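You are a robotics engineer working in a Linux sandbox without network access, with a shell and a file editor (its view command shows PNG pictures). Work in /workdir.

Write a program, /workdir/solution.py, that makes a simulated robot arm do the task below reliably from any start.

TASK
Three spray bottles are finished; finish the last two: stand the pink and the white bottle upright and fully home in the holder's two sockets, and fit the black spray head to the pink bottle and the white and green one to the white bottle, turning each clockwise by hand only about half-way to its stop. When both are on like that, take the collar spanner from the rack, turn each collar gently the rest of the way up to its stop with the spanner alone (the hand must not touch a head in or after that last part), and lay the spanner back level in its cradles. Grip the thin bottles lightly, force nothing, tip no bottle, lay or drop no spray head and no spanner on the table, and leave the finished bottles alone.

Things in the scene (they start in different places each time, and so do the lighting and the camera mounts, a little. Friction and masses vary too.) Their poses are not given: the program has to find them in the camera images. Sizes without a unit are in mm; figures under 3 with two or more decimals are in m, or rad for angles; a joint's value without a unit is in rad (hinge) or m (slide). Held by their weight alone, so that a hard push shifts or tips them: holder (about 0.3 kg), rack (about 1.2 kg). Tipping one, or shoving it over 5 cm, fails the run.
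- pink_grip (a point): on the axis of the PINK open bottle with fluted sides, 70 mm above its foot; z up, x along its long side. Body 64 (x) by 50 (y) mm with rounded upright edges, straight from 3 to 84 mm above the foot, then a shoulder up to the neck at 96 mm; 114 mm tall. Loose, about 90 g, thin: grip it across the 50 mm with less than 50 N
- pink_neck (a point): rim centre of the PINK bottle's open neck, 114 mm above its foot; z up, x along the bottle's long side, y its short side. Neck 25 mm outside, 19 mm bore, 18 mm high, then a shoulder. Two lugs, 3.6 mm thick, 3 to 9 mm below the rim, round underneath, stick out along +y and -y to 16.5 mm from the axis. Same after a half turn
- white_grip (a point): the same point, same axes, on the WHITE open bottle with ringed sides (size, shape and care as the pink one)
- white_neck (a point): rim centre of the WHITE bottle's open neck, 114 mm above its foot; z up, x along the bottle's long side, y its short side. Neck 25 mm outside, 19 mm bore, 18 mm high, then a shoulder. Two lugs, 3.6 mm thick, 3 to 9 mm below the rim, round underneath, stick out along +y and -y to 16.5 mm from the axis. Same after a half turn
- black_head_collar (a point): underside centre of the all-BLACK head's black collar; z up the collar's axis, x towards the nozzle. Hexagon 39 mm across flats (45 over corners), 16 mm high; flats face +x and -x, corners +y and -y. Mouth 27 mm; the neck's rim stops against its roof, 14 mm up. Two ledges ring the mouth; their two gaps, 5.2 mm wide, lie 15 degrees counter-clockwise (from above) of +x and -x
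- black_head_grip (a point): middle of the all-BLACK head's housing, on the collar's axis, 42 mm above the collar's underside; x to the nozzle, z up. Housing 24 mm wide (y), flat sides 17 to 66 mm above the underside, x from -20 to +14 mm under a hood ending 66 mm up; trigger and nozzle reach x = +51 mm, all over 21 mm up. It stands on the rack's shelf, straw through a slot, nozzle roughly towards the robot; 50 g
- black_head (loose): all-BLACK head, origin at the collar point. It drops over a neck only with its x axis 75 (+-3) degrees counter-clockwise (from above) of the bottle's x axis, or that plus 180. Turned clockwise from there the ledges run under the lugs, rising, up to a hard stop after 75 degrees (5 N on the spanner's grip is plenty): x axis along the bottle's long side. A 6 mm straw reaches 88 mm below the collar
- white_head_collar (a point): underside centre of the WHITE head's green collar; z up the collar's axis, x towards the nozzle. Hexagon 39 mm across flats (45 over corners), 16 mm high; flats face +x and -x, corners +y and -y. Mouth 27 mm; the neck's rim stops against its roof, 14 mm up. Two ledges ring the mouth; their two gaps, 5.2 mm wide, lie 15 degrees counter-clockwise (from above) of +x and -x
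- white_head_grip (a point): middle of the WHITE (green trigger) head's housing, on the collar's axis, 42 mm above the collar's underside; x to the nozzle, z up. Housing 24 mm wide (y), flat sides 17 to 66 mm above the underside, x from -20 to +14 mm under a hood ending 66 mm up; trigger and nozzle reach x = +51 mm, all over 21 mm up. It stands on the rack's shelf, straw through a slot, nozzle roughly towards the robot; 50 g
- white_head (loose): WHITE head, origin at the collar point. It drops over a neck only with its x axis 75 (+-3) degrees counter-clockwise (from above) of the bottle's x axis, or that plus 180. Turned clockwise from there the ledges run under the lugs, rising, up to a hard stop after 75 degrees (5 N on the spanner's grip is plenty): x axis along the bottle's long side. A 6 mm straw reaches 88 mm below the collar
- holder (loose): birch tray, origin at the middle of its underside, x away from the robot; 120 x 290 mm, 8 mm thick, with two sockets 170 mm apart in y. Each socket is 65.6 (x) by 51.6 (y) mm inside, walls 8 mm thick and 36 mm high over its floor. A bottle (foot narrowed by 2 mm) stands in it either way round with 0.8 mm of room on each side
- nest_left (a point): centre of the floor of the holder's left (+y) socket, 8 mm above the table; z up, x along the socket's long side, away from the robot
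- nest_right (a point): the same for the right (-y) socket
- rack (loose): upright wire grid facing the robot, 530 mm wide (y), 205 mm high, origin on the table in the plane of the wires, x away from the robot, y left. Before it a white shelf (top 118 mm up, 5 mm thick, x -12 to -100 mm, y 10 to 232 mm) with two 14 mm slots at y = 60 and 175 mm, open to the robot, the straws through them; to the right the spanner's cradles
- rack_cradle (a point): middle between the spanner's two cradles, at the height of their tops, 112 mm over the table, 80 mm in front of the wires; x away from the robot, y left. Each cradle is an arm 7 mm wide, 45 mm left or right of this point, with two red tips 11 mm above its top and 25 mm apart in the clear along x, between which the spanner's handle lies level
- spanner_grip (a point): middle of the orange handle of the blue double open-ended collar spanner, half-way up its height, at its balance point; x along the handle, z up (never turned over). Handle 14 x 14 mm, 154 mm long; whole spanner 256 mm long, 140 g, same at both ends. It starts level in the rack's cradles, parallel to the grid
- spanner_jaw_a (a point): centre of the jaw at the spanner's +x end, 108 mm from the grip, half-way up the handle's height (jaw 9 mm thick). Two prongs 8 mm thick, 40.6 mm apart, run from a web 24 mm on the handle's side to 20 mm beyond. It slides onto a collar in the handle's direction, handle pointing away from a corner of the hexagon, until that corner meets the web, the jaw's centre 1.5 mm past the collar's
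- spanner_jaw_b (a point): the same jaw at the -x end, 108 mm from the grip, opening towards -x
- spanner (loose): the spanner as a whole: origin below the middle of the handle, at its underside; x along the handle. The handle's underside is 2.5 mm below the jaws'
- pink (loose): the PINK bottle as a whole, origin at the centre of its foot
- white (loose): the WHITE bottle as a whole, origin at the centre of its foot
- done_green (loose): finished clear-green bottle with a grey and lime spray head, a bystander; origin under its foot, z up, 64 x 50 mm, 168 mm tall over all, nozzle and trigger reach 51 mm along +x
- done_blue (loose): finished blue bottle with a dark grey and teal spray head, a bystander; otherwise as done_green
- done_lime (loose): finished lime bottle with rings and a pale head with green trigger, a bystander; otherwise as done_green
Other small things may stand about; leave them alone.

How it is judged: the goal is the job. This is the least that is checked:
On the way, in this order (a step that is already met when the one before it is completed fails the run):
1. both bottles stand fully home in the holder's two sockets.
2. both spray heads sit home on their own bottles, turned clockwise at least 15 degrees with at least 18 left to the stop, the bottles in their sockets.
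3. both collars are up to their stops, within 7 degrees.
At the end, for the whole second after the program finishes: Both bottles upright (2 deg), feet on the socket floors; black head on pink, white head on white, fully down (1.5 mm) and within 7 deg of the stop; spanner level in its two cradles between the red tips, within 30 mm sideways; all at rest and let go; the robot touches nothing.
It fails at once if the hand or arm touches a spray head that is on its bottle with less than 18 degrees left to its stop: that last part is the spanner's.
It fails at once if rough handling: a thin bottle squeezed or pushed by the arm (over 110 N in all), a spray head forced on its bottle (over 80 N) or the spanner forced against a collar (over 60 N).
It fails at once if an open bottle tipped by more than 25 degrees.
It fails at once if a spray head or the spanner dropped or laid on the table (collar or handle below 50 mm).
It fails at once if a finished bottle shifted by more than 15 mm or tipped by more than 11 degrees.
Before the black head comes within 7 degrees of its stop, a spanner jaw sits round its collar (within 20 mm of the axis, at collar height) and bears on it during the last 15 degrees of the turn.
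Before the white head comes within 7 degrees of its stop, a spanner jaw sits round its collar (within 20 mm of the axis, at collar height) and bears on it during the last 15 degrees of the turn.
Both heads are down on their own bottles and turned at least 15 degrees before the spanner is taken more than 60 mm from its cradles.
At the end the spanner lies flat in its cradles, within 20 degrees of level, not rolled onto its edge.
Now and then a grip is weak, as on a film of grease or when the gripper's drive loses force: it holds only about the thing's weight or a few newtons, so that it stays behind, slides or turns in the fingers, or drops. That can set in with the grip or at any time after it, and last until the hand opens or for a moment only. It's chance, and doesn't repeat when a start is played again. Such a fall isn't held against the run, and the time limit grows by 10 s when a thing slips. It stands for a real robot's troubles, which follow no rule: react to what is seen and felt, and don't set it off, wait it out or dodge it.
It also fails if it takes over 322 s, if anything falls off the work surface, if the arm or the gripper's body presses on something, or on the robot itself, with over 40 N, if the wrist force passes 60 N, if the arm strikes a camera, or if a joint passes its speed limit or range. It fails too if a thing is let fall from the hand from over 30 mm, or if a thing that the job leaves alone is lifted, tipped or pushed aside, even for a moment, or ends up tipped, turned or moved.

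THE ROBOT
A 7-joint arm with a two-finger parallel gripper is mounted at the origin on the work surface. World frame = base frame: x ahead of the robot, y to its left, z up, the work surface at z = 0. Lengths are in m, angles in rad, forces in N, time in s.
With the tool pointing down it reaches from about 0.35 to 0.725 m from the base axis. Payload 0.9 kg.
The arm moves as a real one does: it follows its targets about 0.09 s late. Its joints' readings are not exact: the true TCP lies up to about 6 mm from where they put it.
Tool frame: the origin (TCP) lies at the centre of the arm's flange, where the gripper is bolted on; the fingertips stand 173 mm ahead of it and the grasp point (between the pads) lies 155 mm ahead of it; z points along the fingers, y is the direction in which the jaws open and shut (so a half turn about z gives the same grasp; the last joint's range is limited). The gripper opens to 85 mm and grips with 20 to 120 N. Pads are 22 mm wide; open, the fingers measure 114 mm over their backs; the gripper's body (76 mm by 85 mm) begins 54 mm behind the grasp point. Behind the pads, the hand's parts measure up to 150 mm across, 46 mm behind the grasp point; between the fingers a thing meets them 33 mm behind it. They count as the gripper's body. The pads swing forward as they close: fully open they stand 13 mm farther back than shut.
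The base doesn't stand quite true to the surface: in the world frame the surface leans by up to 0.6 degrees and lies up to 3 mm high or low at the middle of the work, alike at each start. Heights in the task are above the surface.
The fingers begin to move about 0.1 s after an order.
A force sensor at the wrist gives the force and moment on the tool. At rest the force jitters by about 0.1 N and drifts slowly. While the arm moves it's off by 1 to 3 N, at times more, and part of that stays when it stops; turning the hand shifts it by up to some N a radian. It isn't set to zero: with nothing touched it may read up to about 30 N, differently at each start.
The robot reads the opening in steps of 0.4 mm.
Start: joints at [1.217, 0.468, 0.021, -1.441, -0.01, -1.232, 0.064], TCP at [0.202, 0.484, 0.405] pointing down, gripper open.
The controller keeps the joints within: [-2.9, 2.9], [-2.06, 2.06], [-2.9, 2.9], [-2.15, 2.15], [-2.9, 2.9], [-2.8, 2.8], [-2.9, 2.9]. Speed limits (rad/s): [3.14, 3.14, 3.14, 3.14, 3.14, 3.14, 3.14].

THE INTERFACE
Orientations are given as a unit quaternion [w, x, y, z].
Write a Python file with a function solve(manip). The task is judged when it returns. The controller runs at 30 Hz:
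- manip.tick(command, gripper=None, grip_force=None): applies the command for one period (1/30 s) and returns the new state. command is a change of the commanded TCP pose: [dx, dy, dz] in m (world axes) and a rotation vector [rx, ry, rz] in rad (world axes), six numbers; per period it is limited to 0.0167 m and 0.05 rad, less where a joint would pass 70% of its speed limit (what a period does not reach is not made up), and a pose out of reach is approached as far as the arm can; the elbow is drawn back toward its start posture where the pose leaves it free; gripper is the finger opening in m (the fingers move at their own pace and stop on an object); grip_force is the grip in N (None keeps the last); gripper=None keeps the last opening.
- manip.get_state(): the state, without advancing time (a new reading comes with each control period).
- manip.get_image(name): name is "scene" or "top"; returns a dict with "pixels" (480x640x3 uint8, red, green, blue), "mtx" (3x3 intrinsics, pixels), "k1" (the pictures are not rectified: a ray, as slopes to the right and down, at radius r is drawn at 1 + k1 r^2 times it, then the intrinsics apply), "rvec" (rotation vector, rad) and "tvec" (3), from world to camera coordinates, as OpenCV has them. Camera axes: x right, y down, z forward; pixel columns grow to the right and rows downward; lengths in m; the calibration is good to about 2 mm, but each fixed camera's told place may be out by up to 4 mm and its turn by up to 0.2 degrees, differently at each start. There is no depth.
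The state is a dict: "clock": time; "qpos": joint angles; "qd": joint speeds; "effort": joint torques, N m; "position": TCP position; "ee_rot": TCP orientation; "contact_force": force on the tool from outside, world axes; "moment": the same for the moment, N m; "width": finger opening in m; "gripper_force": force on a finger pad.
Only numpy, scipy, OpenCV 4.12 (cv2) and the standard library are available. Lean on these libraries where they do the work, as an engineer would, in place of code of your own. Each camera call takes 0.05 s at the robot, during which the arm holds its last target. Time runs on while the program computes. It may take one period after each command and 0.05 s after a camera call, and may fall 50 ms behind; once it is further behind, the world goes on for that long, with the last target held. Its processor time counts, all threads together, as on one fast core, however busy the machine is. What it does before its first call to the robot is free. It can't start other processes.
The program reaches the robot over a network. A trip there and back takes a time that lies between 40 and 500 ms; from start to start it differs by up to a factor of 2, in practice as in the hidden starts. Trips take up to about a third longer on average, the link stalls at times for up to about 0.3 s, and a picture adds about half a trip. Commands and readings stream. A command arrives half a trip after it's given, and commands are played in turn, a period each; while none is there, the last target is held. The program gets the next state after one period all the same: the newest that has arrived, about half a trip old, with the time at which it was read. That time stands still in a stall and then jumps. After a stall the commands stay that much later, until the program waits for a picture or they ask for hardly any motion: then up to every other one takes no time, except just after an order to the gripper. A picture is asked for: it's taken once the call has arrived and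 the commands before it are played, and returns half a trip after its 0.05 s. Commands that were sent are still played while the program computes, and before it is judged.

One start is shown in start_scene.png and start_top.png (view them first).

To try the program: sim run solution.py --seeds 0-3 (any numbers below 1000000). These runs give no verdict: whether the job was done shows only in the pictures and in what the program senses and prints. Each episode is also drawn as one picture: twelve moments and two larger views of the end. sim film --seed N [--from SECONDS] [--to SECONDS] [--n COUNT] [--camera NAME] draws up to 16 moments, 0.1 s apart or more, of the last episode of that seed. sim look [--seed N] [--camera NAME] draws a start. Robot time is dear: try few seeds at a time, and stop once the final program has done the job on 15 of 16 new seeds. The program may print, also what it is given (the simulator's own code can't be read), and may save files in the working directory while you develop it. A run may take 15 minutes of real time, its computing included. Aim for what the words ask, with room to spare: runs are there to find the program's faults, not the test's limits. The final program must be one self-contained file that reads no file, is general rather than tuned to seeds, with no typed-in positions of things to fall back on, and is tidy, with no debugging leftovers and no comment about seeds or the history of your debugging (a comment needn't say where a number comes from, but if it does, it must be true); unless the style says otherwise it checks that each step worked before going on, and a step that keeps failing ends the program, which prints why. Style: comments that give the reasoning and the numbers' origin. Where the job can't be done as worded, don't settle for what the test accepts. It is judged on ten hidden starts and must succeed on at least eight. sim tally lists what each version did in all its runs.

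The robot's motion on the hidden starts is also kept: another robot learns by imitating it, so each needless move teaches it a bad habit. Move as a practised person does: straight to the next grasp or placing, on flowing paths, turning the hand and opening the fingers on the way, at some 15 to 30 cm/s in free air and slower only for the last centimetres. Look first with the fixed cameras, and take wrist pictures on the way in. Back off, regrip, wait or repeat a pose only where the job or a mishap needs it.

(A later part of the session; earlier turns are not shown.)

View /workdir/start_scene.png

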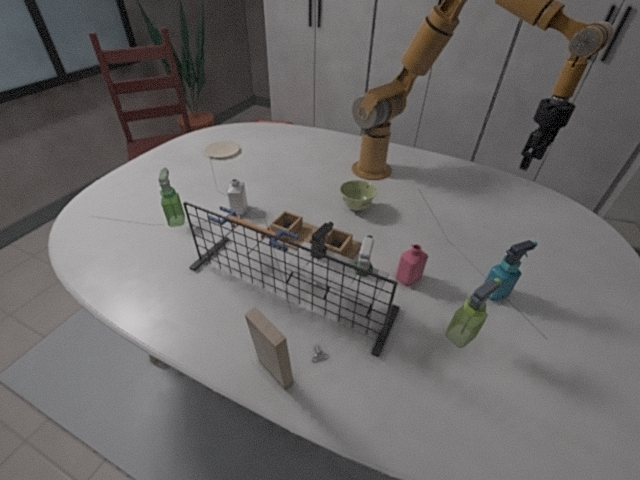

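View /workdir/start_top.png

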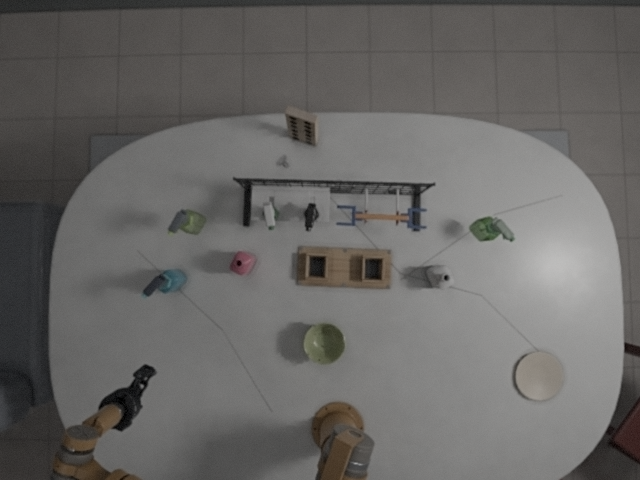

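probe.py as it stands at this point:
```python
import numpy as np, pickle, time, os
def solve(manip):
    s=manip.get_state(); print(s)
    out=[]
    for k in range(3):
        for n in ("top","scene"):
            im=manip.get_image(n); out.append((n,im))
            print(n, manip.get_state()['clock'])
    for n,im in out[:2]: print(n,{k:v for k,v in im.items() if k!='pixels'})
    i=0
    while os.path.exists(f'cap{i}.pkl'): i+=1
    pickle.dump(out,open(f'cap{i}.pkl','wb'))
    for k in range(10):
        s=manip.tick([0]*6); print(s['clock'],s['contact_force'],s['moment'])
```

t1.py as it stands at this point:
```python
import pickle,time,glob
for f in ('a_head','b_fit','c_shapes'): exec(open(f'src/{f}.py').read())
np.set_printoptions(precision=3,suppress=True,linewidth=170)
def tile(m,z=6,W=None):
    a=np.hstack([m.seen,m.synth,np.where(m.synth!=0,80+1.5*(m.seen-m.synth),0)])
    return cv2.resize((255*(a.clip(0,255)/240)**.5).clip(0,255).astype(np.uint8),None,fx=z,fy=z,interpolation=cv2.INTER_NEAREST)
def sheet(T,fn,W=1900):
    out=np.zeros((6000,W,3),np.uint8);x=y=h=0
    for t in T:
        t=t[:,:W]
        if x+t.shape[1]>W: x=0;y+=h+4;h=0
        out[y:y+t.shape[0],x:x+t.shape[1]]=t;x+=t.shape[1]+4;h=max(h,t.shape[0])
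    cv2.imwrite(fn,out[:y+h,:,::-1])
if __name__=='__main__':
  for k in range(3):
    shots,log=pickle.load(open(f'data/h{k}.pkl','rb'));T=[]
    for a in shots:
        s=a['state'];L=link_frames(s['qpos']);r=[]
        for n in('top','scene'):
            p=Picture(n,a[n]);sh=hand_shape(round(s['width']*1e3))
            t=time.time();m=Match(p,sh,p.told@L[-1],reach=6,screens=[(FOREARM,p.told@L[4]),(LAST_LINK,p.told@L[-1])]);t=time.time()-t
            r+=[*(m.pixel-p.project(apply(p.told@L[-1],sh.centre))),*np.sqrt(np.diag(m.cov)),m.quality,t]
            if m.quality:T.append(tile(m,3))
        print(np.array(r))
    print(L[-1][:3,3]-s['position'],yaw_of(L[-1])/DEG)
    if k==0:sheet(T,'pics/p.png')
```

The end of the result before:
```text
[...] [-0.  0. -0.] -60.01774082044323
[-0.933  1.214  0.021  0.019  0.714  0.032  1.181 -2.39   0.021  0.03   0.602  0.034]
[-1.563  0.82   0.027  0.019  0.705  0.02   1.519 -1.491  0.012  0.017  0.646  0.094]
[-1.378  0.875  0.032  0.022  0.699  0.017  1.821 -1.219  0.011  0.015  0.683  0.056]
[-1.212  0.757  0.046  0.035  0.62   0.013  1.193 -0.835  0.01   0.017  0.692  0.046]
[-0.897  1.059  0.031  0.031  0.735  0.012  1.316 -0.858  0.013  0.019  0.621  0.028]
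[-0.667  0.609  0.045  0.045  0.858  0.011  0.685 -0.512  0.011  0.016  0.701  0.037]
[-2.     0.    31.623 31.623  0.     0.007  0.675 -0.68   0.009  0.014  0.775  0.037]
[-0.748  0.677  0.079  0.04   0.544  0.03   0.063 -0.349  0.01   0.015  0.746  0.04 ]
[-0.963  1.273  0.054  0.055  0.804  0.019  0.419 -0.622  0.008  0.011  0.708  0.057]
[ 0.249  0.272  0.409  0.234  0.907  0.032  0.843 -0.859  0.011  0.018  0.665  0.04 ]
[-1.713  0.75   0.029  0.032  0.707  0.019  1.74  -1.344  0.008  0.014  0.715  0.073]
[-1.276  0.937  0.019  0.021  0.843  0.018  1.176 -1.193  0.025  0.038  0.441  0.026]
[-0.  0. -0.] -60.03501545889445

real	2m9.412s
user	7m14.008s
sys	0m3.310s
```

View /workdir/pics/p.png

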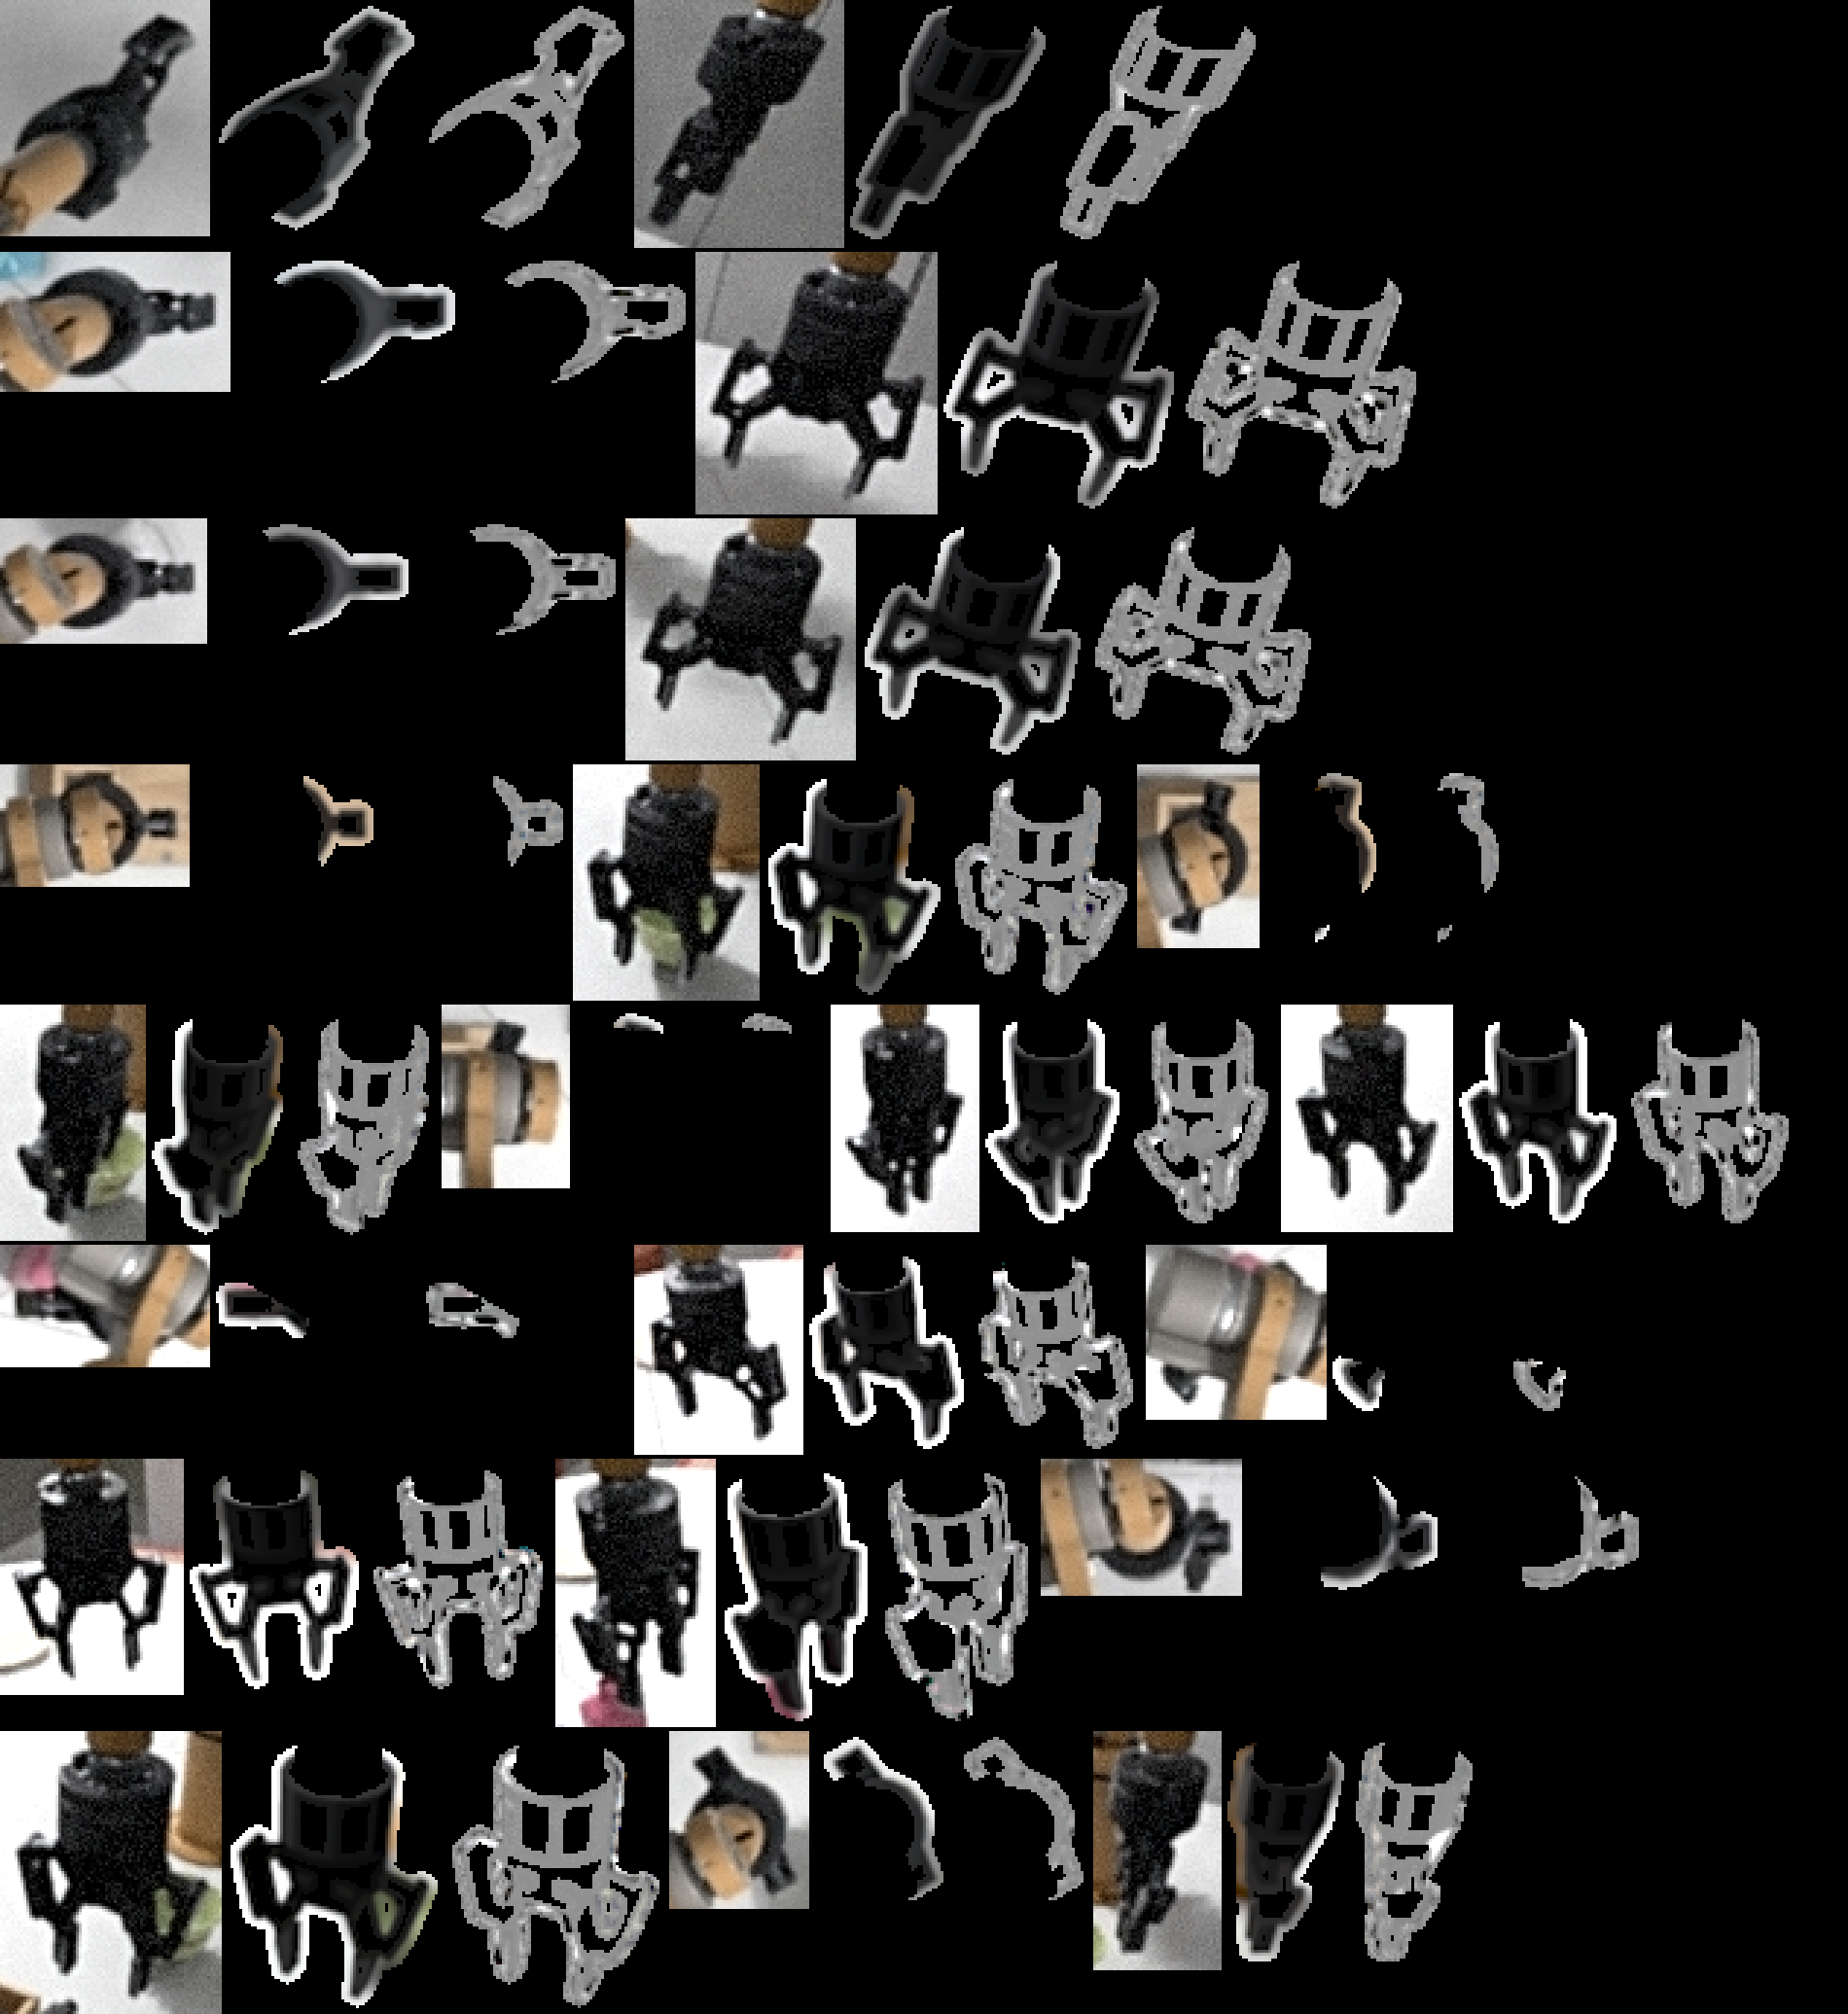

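```bash
cd /workdir; cat > probe.py <<'E'
import pickle, os
def solve(manip):
    out=[(n,manip.get_image(n)) for n in ("top","scene")]
    i=0
    while os.path.exists(f'data/cap{i}.pkl'): i+=1
    pickle.dump(out,open(f'data/cap{i}.pkl','wb'))
E
sim run probe.py --seeds 7-18 | tail -1
cat > t2.py <<'E'
exec(open('t1.py').read().split("if __name__")[0])
shots,log=pickle.load(open('data/h0.pkl','rb'))
rng=np.random.default_rng(0)
for i in (3,5,9):
  a=shots[i];s=a['state'];L=link_frames(s['qpos'])
  for n in('scene',):
    p=Picture(n,a[n]);sh=hand_shape(round(s['width']*1e3));R=[]
    for k in range(8):
        m=Match(p,sh,frame([*rng.normal(0,.002,2),0])@p.told@L[-1],reach=6,screens=[(LAST_LINK,p.told@L[-1])]);R.append(m.pixel)
    print(np.std(R,0))
T=[]
for i in range(16):
    d=pickle.load(open(f'data/cap{i}.pkl','rb'));T.append(d[0][1]['pixels'][90:400,100:575])
cv2.imwrite('pics/p.png',(np.vstack([np.hstack(T[i:i+4]) for i in range(0,16,4)])*1.4).clip(0,255)[...,::-1].astype(np.uint8))
E
python3 t2.py
```

View /workdir/pics/p.png

```text
12 run
[0.02  0.014]
[0.046 0.029]
[0.036 0.043]
```

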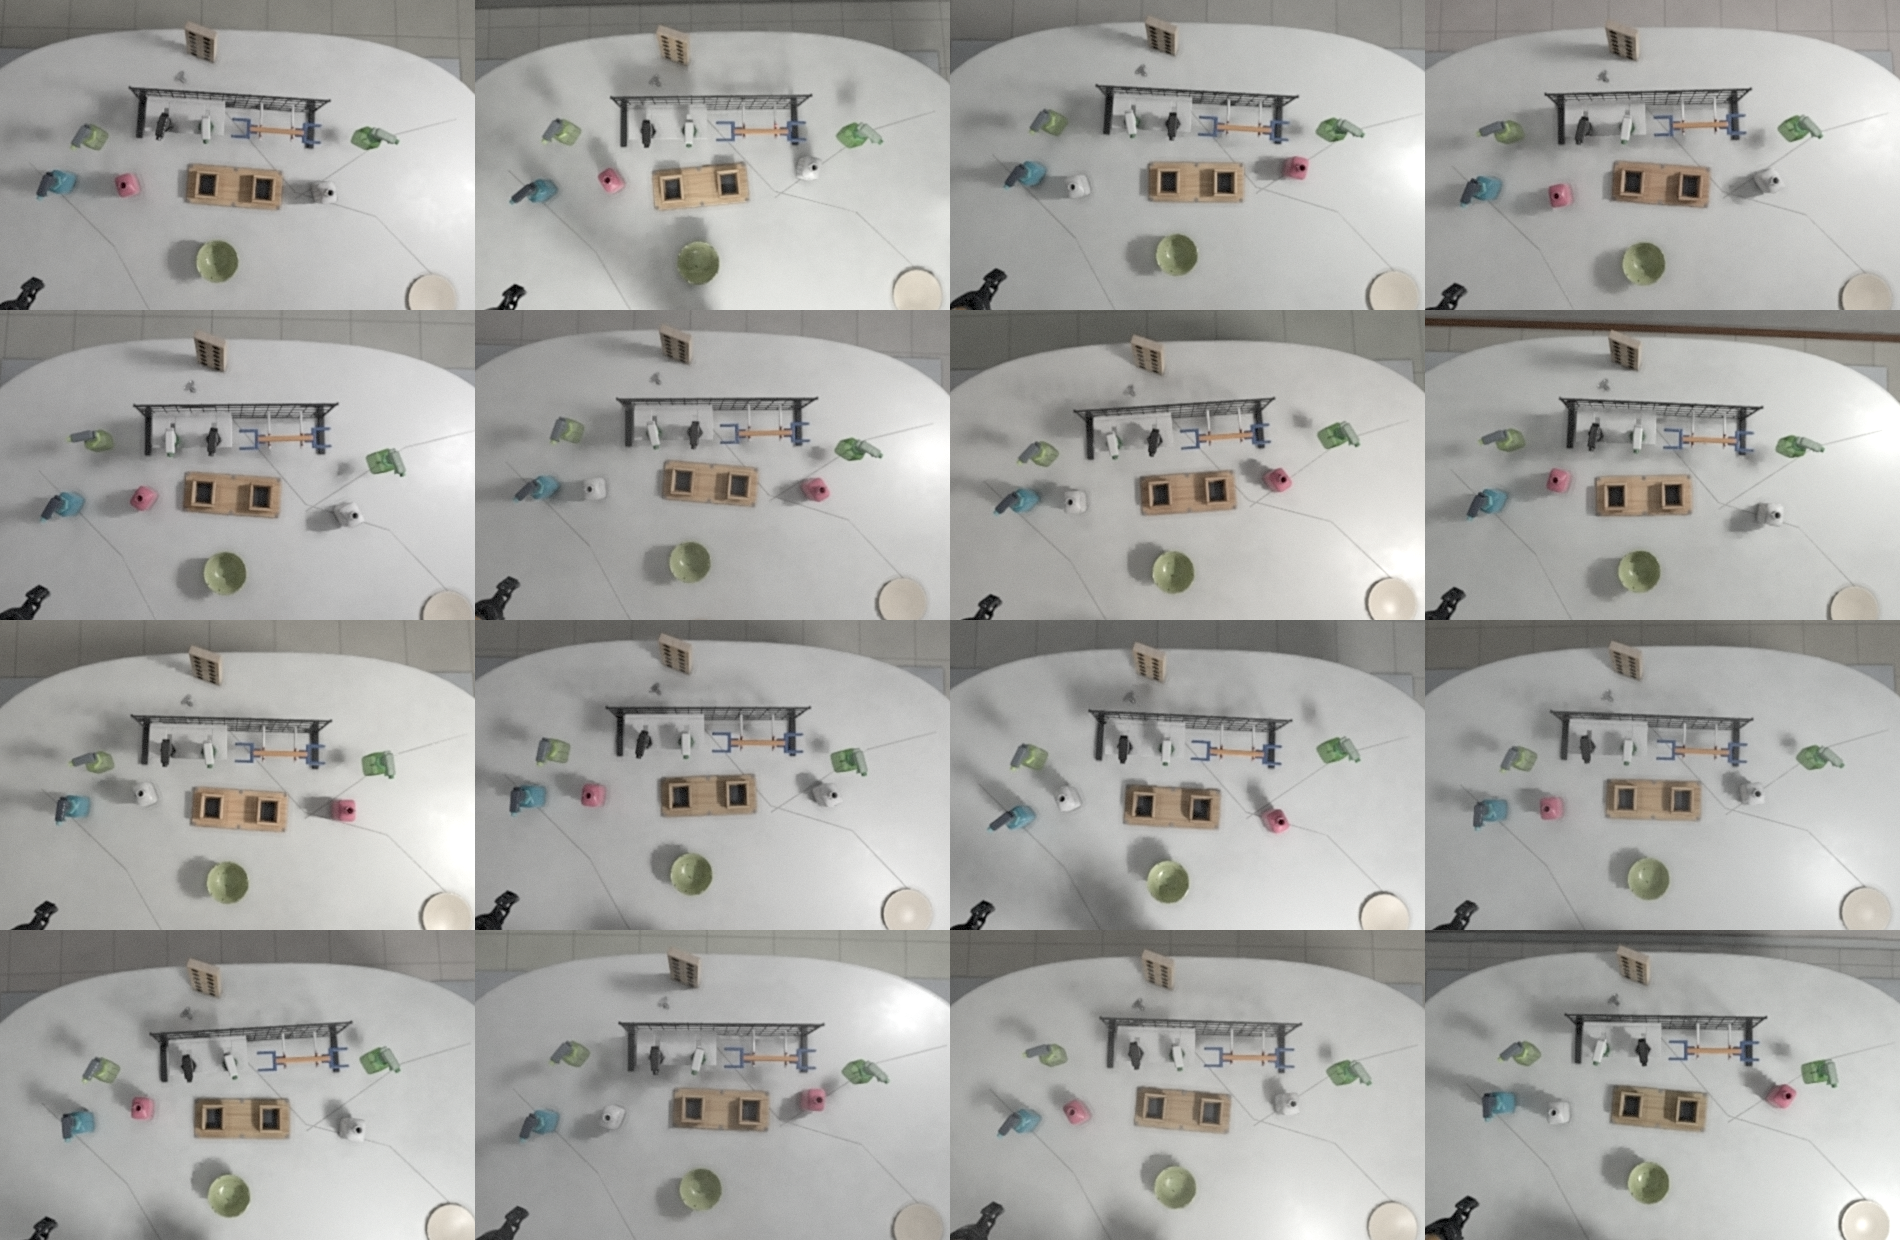

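```bash
cd /workdir; cat > src/d_find.py <<'E'
# ---------------------------------------------------------------- finding things in the top picture

SHELF_TOP, CRADLE_TOP = 0.118, 0.112
BOTTLE_TOP, SOCKET_FLOOR, SOCKET_RIM = 0.114, 0.008, 0.044
SLOTS_FROM_CRADLE = 0.190, 0.305      # along the rack from the cradles' middle; measured in the pictures


def blobs(picture, mask, height):
    """(middle, length, width, yaw of the length, pixels) of each patch within reach, were it at this height."""
    count, labels = cv2.connectedComponents(mask.astype(np.uint8))
    rows, columns = np.nonzero(labels)
    found = []
    for k in np.flatnonzero(np.bincount(labels[rows, columns], minlength=count) >= 8):
        mine = labels[rows, columns] == k
        pixels = np.c_[columns[mine], rows[mine]]
        a, b, c, _ = (picture.on_level(p, height) for p in cv2.boxPoints(cv2.minAreaRect(pixels.astype(np.float32))))
        short, long = sorted((a - b, c - b), key=np.linalg.norm)
        middle = (a + c) / 2
        if middle[0] > 0.2 and 0.3 < np.hypot(*middle[:2]) < 0.78:
            found.append((middle, np.linalg.norm(long), np.linalg.norm(short), np.arctan2(long[1], long[0]), pixels))
    return found


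def wood_and_orange(picture):
    red, green, blue = cv2.GaussianBlur(picture.pixels, (3, 3), 0).transpose(2, 0, 1)
    return (red > 1.6 * blue) & (red > 1.2 * green) & (green > blue) & (red > 15)


def spot_holder(picture):
    for middle, length, width, yaw, _ in blobs(picture, wood_and_orange(picture), SOCKET_FLOOR):
        if abs(length - 0.29) < 0.03 and abs(width - 0.12) < 0.025:
            return [*middle[:2], 0.0], wrap(yaw - np.pi / 2, np.pi)
    raise Failure("the holder is not to be seen")


def spot_spanner(picture, height):
    for middle, length, width, yaw, _ in blobs(picture, wood_and_orange(picture), height + 0.014):
        if abs(length - 0.15) < 0.03 and width < 0.035:
            return [*middle[:2], height], yaw % np.pi
    raise Failure("the spanner is not to be seen")


def spot_bottles(picture):
    """Foot of each open bottle by colour. An open neck is a small dark disc on a pink or a white shoulder."""
    grey = cv2.GaussianBlur(picture.pixels.max(2), (3, 3), 0)
    around = cv2.morphologyEx(grey, cv2.MORPH_CLOSE, cv2.getStructuringElement(cv2.MORPH_ELLIPSE, (11, 11)))
    found = {"pink": [], "white": []}
    for middle, length, width, _, pixels in blobs(picture, (grey < 0.4 * around) & (around > 40), BOTTLE_TOP):
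        if 0.008 < width and length < 0.026:
            rim = np.rint(pixels.mean(0) + np.array(ring(5.5, 0, 16))[:, :2]).astype(int).clip(0, [639, 479])
            red, green, blue = np.median(picture.pixels[rim[:, 1], rim[:, 0]], axis=0)
            if red > 1.8 * green and blue > green:
                found["pink"].append([*middle[:2], 0.0])
            elif min(red, green, blue) > max(60, 0.75 * max(red, green, blue)):
                found["white"].append([*middle[:2], 0.0])
    return found


E
cat > t3.py <<'E'
exec(open('t1.py').read().split("if __name__")[0]);exec(open('src/d_find.py').read())
def starts():
    for f in sorted(glob.glob('data/cap*.pkl'),key=lambda f:int(f[8:-4])):
        d=pickle.load(open(f,'rb'));yield Picture(*d[0]),Picture(*d[1])
    for k in range(3):
        a=pickle.load(open(f'data/h{k}.pkl','rb'))[0][0];yield Picture('top',a['top']),Picture('scene',a['scene'])
def top_fit(p,shape,pos,yaw,reach,turns):
    for r,tt in((reach,turns),(1,(0,))):
        m=Match(p,shape,p.told@frame(pos,UP*yaw),r,UP,tt);yaw+=m.turn
        pos=p.on_level(m.pixel,pos[2]+shape.centre[2])-frame(turn=UP*yaw)[:3,:3]@shape.centre
    return m,pos,yaw
def survey(top):
    o={}
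    o['holder']=(HOLDER,*top_fit(top,HOLDER,*spot_holder(top),3,(0,)))
    o['spanner']=(SPANNER,*top_fit(top,SPANNER,*spot_spanner(top,CRADLE_TOP),4,(0,)))
    for c,l in spot_bottles(top).items():
        if len(l)!=1:print('!!',c,l)
        o[c]=(BOTTLE,*max((top_fit(top,BOTTLE,x,0,2,np.arange(-90,90,12)*DEG) for x in l),key=lambda a:a[0].quality))
    _,_,sp,sy=o['spanner']
    for i,d in enumerate(SLOTS_FROM_CRADLE):
        x=sp+heading(sy)*d;x[2]=SHELF_TOP
        o[f'head{i}']=(HEAD,*top_fit(top,HEAD,x,sy+np.pi/2,8,np.arange(-32,33,8)*DEG))
    return o
if __name__=='__main__':
  T=[];T2=[]
  for i,(top,scene) in enumerate(starts()):
    t=time.time();o=survey(top);print(i,time.time()-t)
    for k,(sh,m,pos,yaw) in o.items():
        scr=[(s,scene.told@frame(p,UP*y)) for j,(s,_,p,y) in o.items() if j!=k]
        P=scene.told@frame(pos,UP*yaw);m2=Match(scene,sh,P,5,UP,screens=scr)
        rel=frame(turn=-UP*o['spanner'][3])[:3,:3]@(pos-o['spanner'][2])
        print('  ',k.ljust(8),pos[:2],'%.1f q%.2f'%(yaw/DEG,m.quality),np.sqrt(np.diag(m.cov))/[1,1,DEG],'| sc',m2.pixel-scene.project(apply(P,sh.centre)),'%.1f q%.2f'%(m2.turn/DEG,m2.quality),np.sqrt(np.diag(m2.cov))/[1,1,DEG],rel[:2] if 'head' in k else '')
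        if i in(0,1,8,13):T+=[tile(m,2 if k in('holder','spanner') else 4),tile(m2,2 if k in('holder','spanner') else 4)]
  sheet(T,'pics/p.png')
E
python3 t3.py
```

View /workdir/pics/p.png

```text
!! white [[np.float64(0.7259083427947857), np.float64(0.008913684207644521), 0.0], [np.float64(0.720214557534151), np.float64(-0.061489459388147163), 0.0], [np.float64(0.6092946846367786), np.float64(-0.21580971103316107), 0.0], [np.float64(0.47788334413938205), np.float64(-0.27701579507362706), 0.0]]
0 0.6912658214569092
   holder   [ 0.49  -0.012] -3.8 q0.25 [0.022 0.033 0.039] | sc [ 1.76 -0.73] 0.2 q0.36 [0.026 0.024 0.058] 
   spanner  [ 0.65  -0.121] 86.8 q0.60 [0.036 0.02  0.031] | sc [ 2.293 -1.314] -0.3 q0.48 [0.046 0.028 0.053] 
   pink     [0.489 0.308] 16.2 q0.27 [0.057 0.052 0.387] | sc [ 0.534 -0.365] 1.2 q0.38 [0.045 0.048 0.28 ] 
   white    [ 0.477 -0.277] 14.2 q0.36 [0.035 0.031 0.314] | sc [ 1.675 -0.886] 4.6 q0.42 [0.037 0.046 0.441] 
   head0    [0.655 0.079] 178.2 q0.62 [0.033 0.056 0.189] | sc [ 1.638 -2.063] 3.3 q0.51 [0.053 0.04  0.282] [0.2   0.006]
   head1    [0.661 0.195] 166.4 q0.54 [0.051 0.063 0.272] | sc [ 0.946 -1.558] 0.5 q0.45 [0.035 0.045 0.177] [0.316 0.007]
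!! white [[np.float64(0.6458842361802135), np.float64(0.08211424650065191), 0.0], [np.float64(0.5335443757443805), np.float64(-0.28578311480052565), 0.0]]
1 0.5922763347625732
   holder   [0.486 0.034] 4.3 q0.09 [0.029 0.043 0.047] | sc [-2.467  0.872] -0.8 q0.25 [0.043 0.031 0.075] 
   spanner  [ 0.638 -0.139] 89.0 q0.60 [0.031 0.021 0.032] | sc [-2.223 -0.228] -1.0 q0.45 [0.049 0.029 0.049] 
   pink     [0.51  0.297] 31.9 q0.36 [0.042 0.047 0.3  ] | sc [-2.621  1.335] -2.4 q0.52 [0.027 0.035 0.255] 
   white    [ 0.534 -0.288] -17.2 q0.33 [0.036 0.042 0.278] | sc [-2.034 -0.068] -8.2 q0.53 [0.042 0.037 0.552] 
   head0    [0.64  0.064] 177.5 q0.60 [0.031 0.047 0.195] | sc [-3.598  0.19 ] 2.6 q0.44 [0.046 0.054 0.292] [0.203 0.002]
   head1    [0.644 0.179] 179.7 q0.70 [0.035 0.04  0.175] | sc [-3.38 -0.93] 0.3 q0.36 [0.052 0.092 0.255] [0.318 0.   ]
!! white [[np.float64(0.710938099588049), np.float64(-0.08659808732631695), 0.0], [np.float64(0.7100582649558953), np.float64(-0.11799605212156515), 0.0], [np.float64(0.6717073023381737), np.float64(0.0563102469581989), 0.0], [np.float64(0.6145627476626645), np.float64(0.06066387576455062), 0.0], [np.float64(0.47070366024031324), np.float64(0.518168675156636), 0.0]]
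2 0.8719449043273926
   holder   [ 0.481 -0.019] 0.9 q0.07 [0.027 0.036 0.047] | sc [0.94  0.052] -0.4 q0.42 [0.025 0.022 0.055] 
   spanner  [ 0.637 -0.143] 87.6 q0.61 [0.036 0.019 0.03 ] | sc [ 1.001 -0.883] -0.4 q0.45 [0.056 0.035 0.066] 
   pink     [ 0.53 -0.31] -8.6 q0.50 [0.043 0.034 0.287] | sc [ 0.871 -0.793] -7.4 q0.63 [0.039 0.043 0.502] 
   white    [0.48  0.501] -85.3 q0.23 [0.086 0.068 0.337] | sc [-6.831  4.843] -0.9 q-0.15 [0.083 0.091 0.483] 
   head0    [0.645 0.058] 177.5 q0.70 [0.028 0.044 0.176] | sc [ 0.88  -0.697] 0.7 q0.49 [0.038 0.041 0.199] [0.201 0.001]
   head1    [0.648 0.173] 189.8 q0.59 [0.047 0.072 0.237] | sc [ 1.125 -0.93 ] -0.1 q0.54 [0.045 0.036 0.2  ] [0.316 0.002]
!! white [[np.float64(0.6789571191014862), np.float64(0.2059426360002743), 0.0], [np.float64(0.6252704967211786), np.float64(-0.2152395333767892), 0.0], [np.float64(0.5051568195143601), np.float64(-0.32366048188743046), 0.0]]
3 0.5485377311706543
   holder   [ 0.497 -0.012] -4.5 q0.16 [0.026 0.038 0.048] | sc [ 0.425 -2.937] -0.3 q0.30 [0.032 0.03  0.066] 
   spanner  [ 0.659 -0.116] 91.0 q0.61 [0.035 0.018 0.029] | sc [ 0.883 -3.628] -0.5 q0.47 [0.044 0.026 0.06 ] 
   pink     [0.466 0.282] 9.3 q0.35 [0.053 0.046 0.337] | sc [-0.102 -3.16 ] 1.5 q0.47 [0.039 0.042 0.288] 
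   white    [ 0.505 -0.324] 29.8 q0.40 [0.034 0.031 0.288] | sc [ 0.332 -3.358] 7.0 q0.50 [0.039 0.038 0.491] 
   head0    [0.652 0.085] 169.0 q0.65 [0.033 0.072 0.22 ] | sc [ 0.435 -4.61 ] 3.2 q0.46 [0.053 0.042 0.255] [0.201 0.004]
   head1    [0.65  0.202] 166.4 q0.55 [0.05  0.057 0.232] | sc [-0.265 -4.259] 0.0 q0.47 [0.04  0.044 0.198] [0.318 0.004]
!! white [[np.float64(0.6785023896671596), np.float64(0.19525638448373508), 0.0], [np.float64(0.6181756996870165), np.float64(-0.21902680861936563), 0.0], [np.float64(0.4435664468000674), np.float64(-0.31543672722394167), 0.0]]
4 0.5884301662445068
   holder   [0.491 0.022] -2.4 q0.13 [0.028 0.036 0.047] | sc [ 0.761 -0.425] -0.1 q0.30 [0.033 0.031 0.067] 
   spanner  [ 0.651 -0.119] 93.2 q0.60 [0.035 0.019 0.028] | sc [ 1.182 -1.691] -0.4 q0.49 [0.046 0.026 0.05 ] 
   pink     [0.474 0.28 ] -32.9 q0.19 [0.055 0.059 0.423] | sc [ 0.944 -0.026] 1.8 q0.44 [0.033 0.039 0.28 ] 
   white    [ 0.443 -0.315] 27.3 q0.39 [0.032 0.031 0.303] | sc [ 0.729 -1.664] 4.7 q0.50 [0.039 0.038 0.383] 
   head0    [0.641 0.08 ] 174.2 q0.65 [0.028 0.055 0.19 ] | sc [ 0.891 -0.984] 0.5 q0.47 [0.039 0.039 0.183] [ 0.199 -0.001]
   head1    [0.635 0.195] 181.2 q0.62 [0.04  0.068 0.215] | sc [ 0.443 -0.589] 0.4 q0.47 [0.044 0.034 0.214] [ 0.314 -0.001]
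!! white [[np.float64(0.669268489414492), np.float64(0.03429078176468796), 0.0], [np.float64(0.6120123185329606), np.float64(0.03854302169428914), 0.0]]
5 0.4944875240325928
   holder   [ 0.501 -0.018] -3.3 q0.13 [0.027 0.043 0.05 ] | sc [0.359 0.128] 0.0 q0.25 [0.041 0.034 0.083] 
   spanner  [ 0.649 -0.164] 92.8 q0.64 [0.034 0.016 0.024] | sc [ 0.629 -0.217] -0.9 q0.54 [0.041 0.024 0.051] 
   pink     [ 0.491 -0.331] 29.0 q0.46 [0.049 0.036 0.334] | sc [-0.065 -0.531] 3.0 q0.56 [0.038 0.044 0.4  ] 
   white    [0.668 0.035] -44.7 q-0.03 [0.054 0.073 0.377] | sc [ 0.193 -5.971] 7.0 q0.10 [0.092 0.127 0.555] 
   head0    [0.646 0.036] 176.3 q0.68 [0.028 0.051 0.186] | sc [ 0.318 -0.881] -2.7 q0.40 [0.042 0.05  0.225] [ 0.2   -0.006]
   head1    [0.641 0.149] 191.3 q0.60 [0.045 0.062 0.225] | sc [ 1.467 -0.479] 1.4 q0.48 [0.05  0.04  0.256] [ 0.313 -0.007]
6 0.38771533966064453
   holder   [ 0.504 -0.011] 2.4 q0.17 [0.029 0.036 0.047] | sc [ 1.279 -1.517] 0.2 q0.31 [0.031 0.028 0.062] 
   spanner  [ 0.659 -0.116] 93.0 q0.62 [0.03  0.019 0.026] | sc [ 2.279 -2.377] 0.1 q0.41 [0.052 0.029 0.055] 
   pink     [ 0.533 -0.276] 29.9 q0.41 [0.05  0.038 0.327] | sc [ 1.467 -1.429] 6.4 q0.58 [0.038 0.051 0.318] 
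   white    [0.485 0.327] 6.0 q0.24 [0.048 0.051 0.361] | sc [ 0.632 -1.679] 0.5 q0.39 [0.04  0.04  0.265] 
   head0    [0.652 0.084] 168.1 q0.69 [0.026 0.05  0.162] | sc [ 2.426 -2.086] 3.6 q0.40 [0.046 0.045 0.204] [ 0.199 -0.003]
   head1    [0.646 0.199] 189.4 q0.61 [0.048 0.056 0.247] | sc [ 0.955 -3.05 ] 0.1 q0.45 [0.044 0.042 0.226] [ 0.315 -0.003]
!! white [[np.float64(0.6553169889319144), np.float64(0.0725782860031291), 0.0], [np.float64(0.44110333439315913), np.float64(-0.3458989859557399), 0.0]]
7 0.5039184093475342
   holder   [0.487 0.028] 2.4 q0.06 [0.032 0.039 0.052] | sc [-0.263  0.514] -0.8 q0.33 [0.046 0.031 0.075] 
   spanner  [ 0.648 -0.147] 89.7 q0.58 [0.033 0.021 0.031] | sc [ 0.14  -0.476] -0.7 q0.49 [0.042 0.026 0.051] 
   pink     [0.525 0.281] -17.6 q0.20 [0.052 0.057 0.426] | sc [-0.295  1.211] 2.7 q0.42 [0.036 0.041 0.295] 
   white    [ 0.441 -0.346] -6.2 q0.34 [0.038 0.037 0.319] | sc [-0.611 -1.02 ] -1.9 q0.45 [0.059 0.057 0.478] 
   head0    [0.651 0.054] 174.6 q0.61 [0.033 0.073 0.225] | sc [-0.145  0.261] 2.3 q0.46 [0.044 0.038 0.241] [ 0.201 -0.002]
   head1    [0.654 0.17 ] 171.1 q0.57 [0.046 0.072 0.256] | sc [0.279 0.656] 1.1 q0.41 [0.042 0.04  0.193] [ 0.317 -0.004]
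!! white [[np.float64(0.7250881834369105), np.float64(-0.254168344981601), 0.0], [np.float64(0.6712873935120749), np.float64(0.21283615561960037), 0.0], [np.float64(0.5241255309114199), np.float64(0.282718084878308), 0.0]]
8 0.5994827747344971
   holder   [ 0.476 -0.001] -4.0 q0.18 [0.023 0.04  0.043] | sc [-0.849  0.101] -0.4 q0.40 [0.024 0.02  0.05 ] 
   spanner  [ 0.634 -0.113] 88.2 q0.60 [0.034 0.019 0.027] | sc [-0.736 -0.608] -0.4 q0.48 [0.045 0.029 0.057] 
   pink     [ 0.472 -0.307] -2.0 q0.52 [0.044 0.032 0.259] | sc [-1.085 -0.768] 5.3 q0.67 [0.025 0.037 0.568] 
   white    [ 0.729 -0.262] -77.9 q0.40 [0.055 0.052 0.301] | sc [ 4.46  -1.128] -1.4 q-0.28 [0.099 0.103 0.451] 
   head0    [0.639 0.089] 183.9 q0.63 [0.036 0.057 0.205] | sc [-1.172 -0.755] 1.6 q0.53 [0.037 0.038 0.204] [0.202 0.001]
   head1    [0.644 0.204] 175.9 q0.67 [0.039 0.048 0.208] | sc [-1.302  0.094] 1.3 q0.52 [0.037 0.049 0.216] [0.317 0.   ]
!! pink []
Traceback (most recent call last):
  File "/workdir/t3.py", line 27, in <module>
    t=time.time();o=survey(top);print(i,time.time()-t)
                    ~~~~~~^^^^^
  File "/workdir/t3.py", line 18, in survey
    o[c]=(BOTTLE,*max((top_fit(top,BOTTLE,x,0,2,np.arange(-90,90,12)*DEG) for x in l),key=lambda a:a[0].quality))
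                  ~~~^^^^^^^^^^^^^^^^^^^^^^^^^^^^^^^^^^^^^^^^^^^^^^^^^^^^^^^^^^^^^^^^^^^^^^^^^^^^^^^^^^^^^^^^^^^
ValueError: max() iterable argument is empty
```

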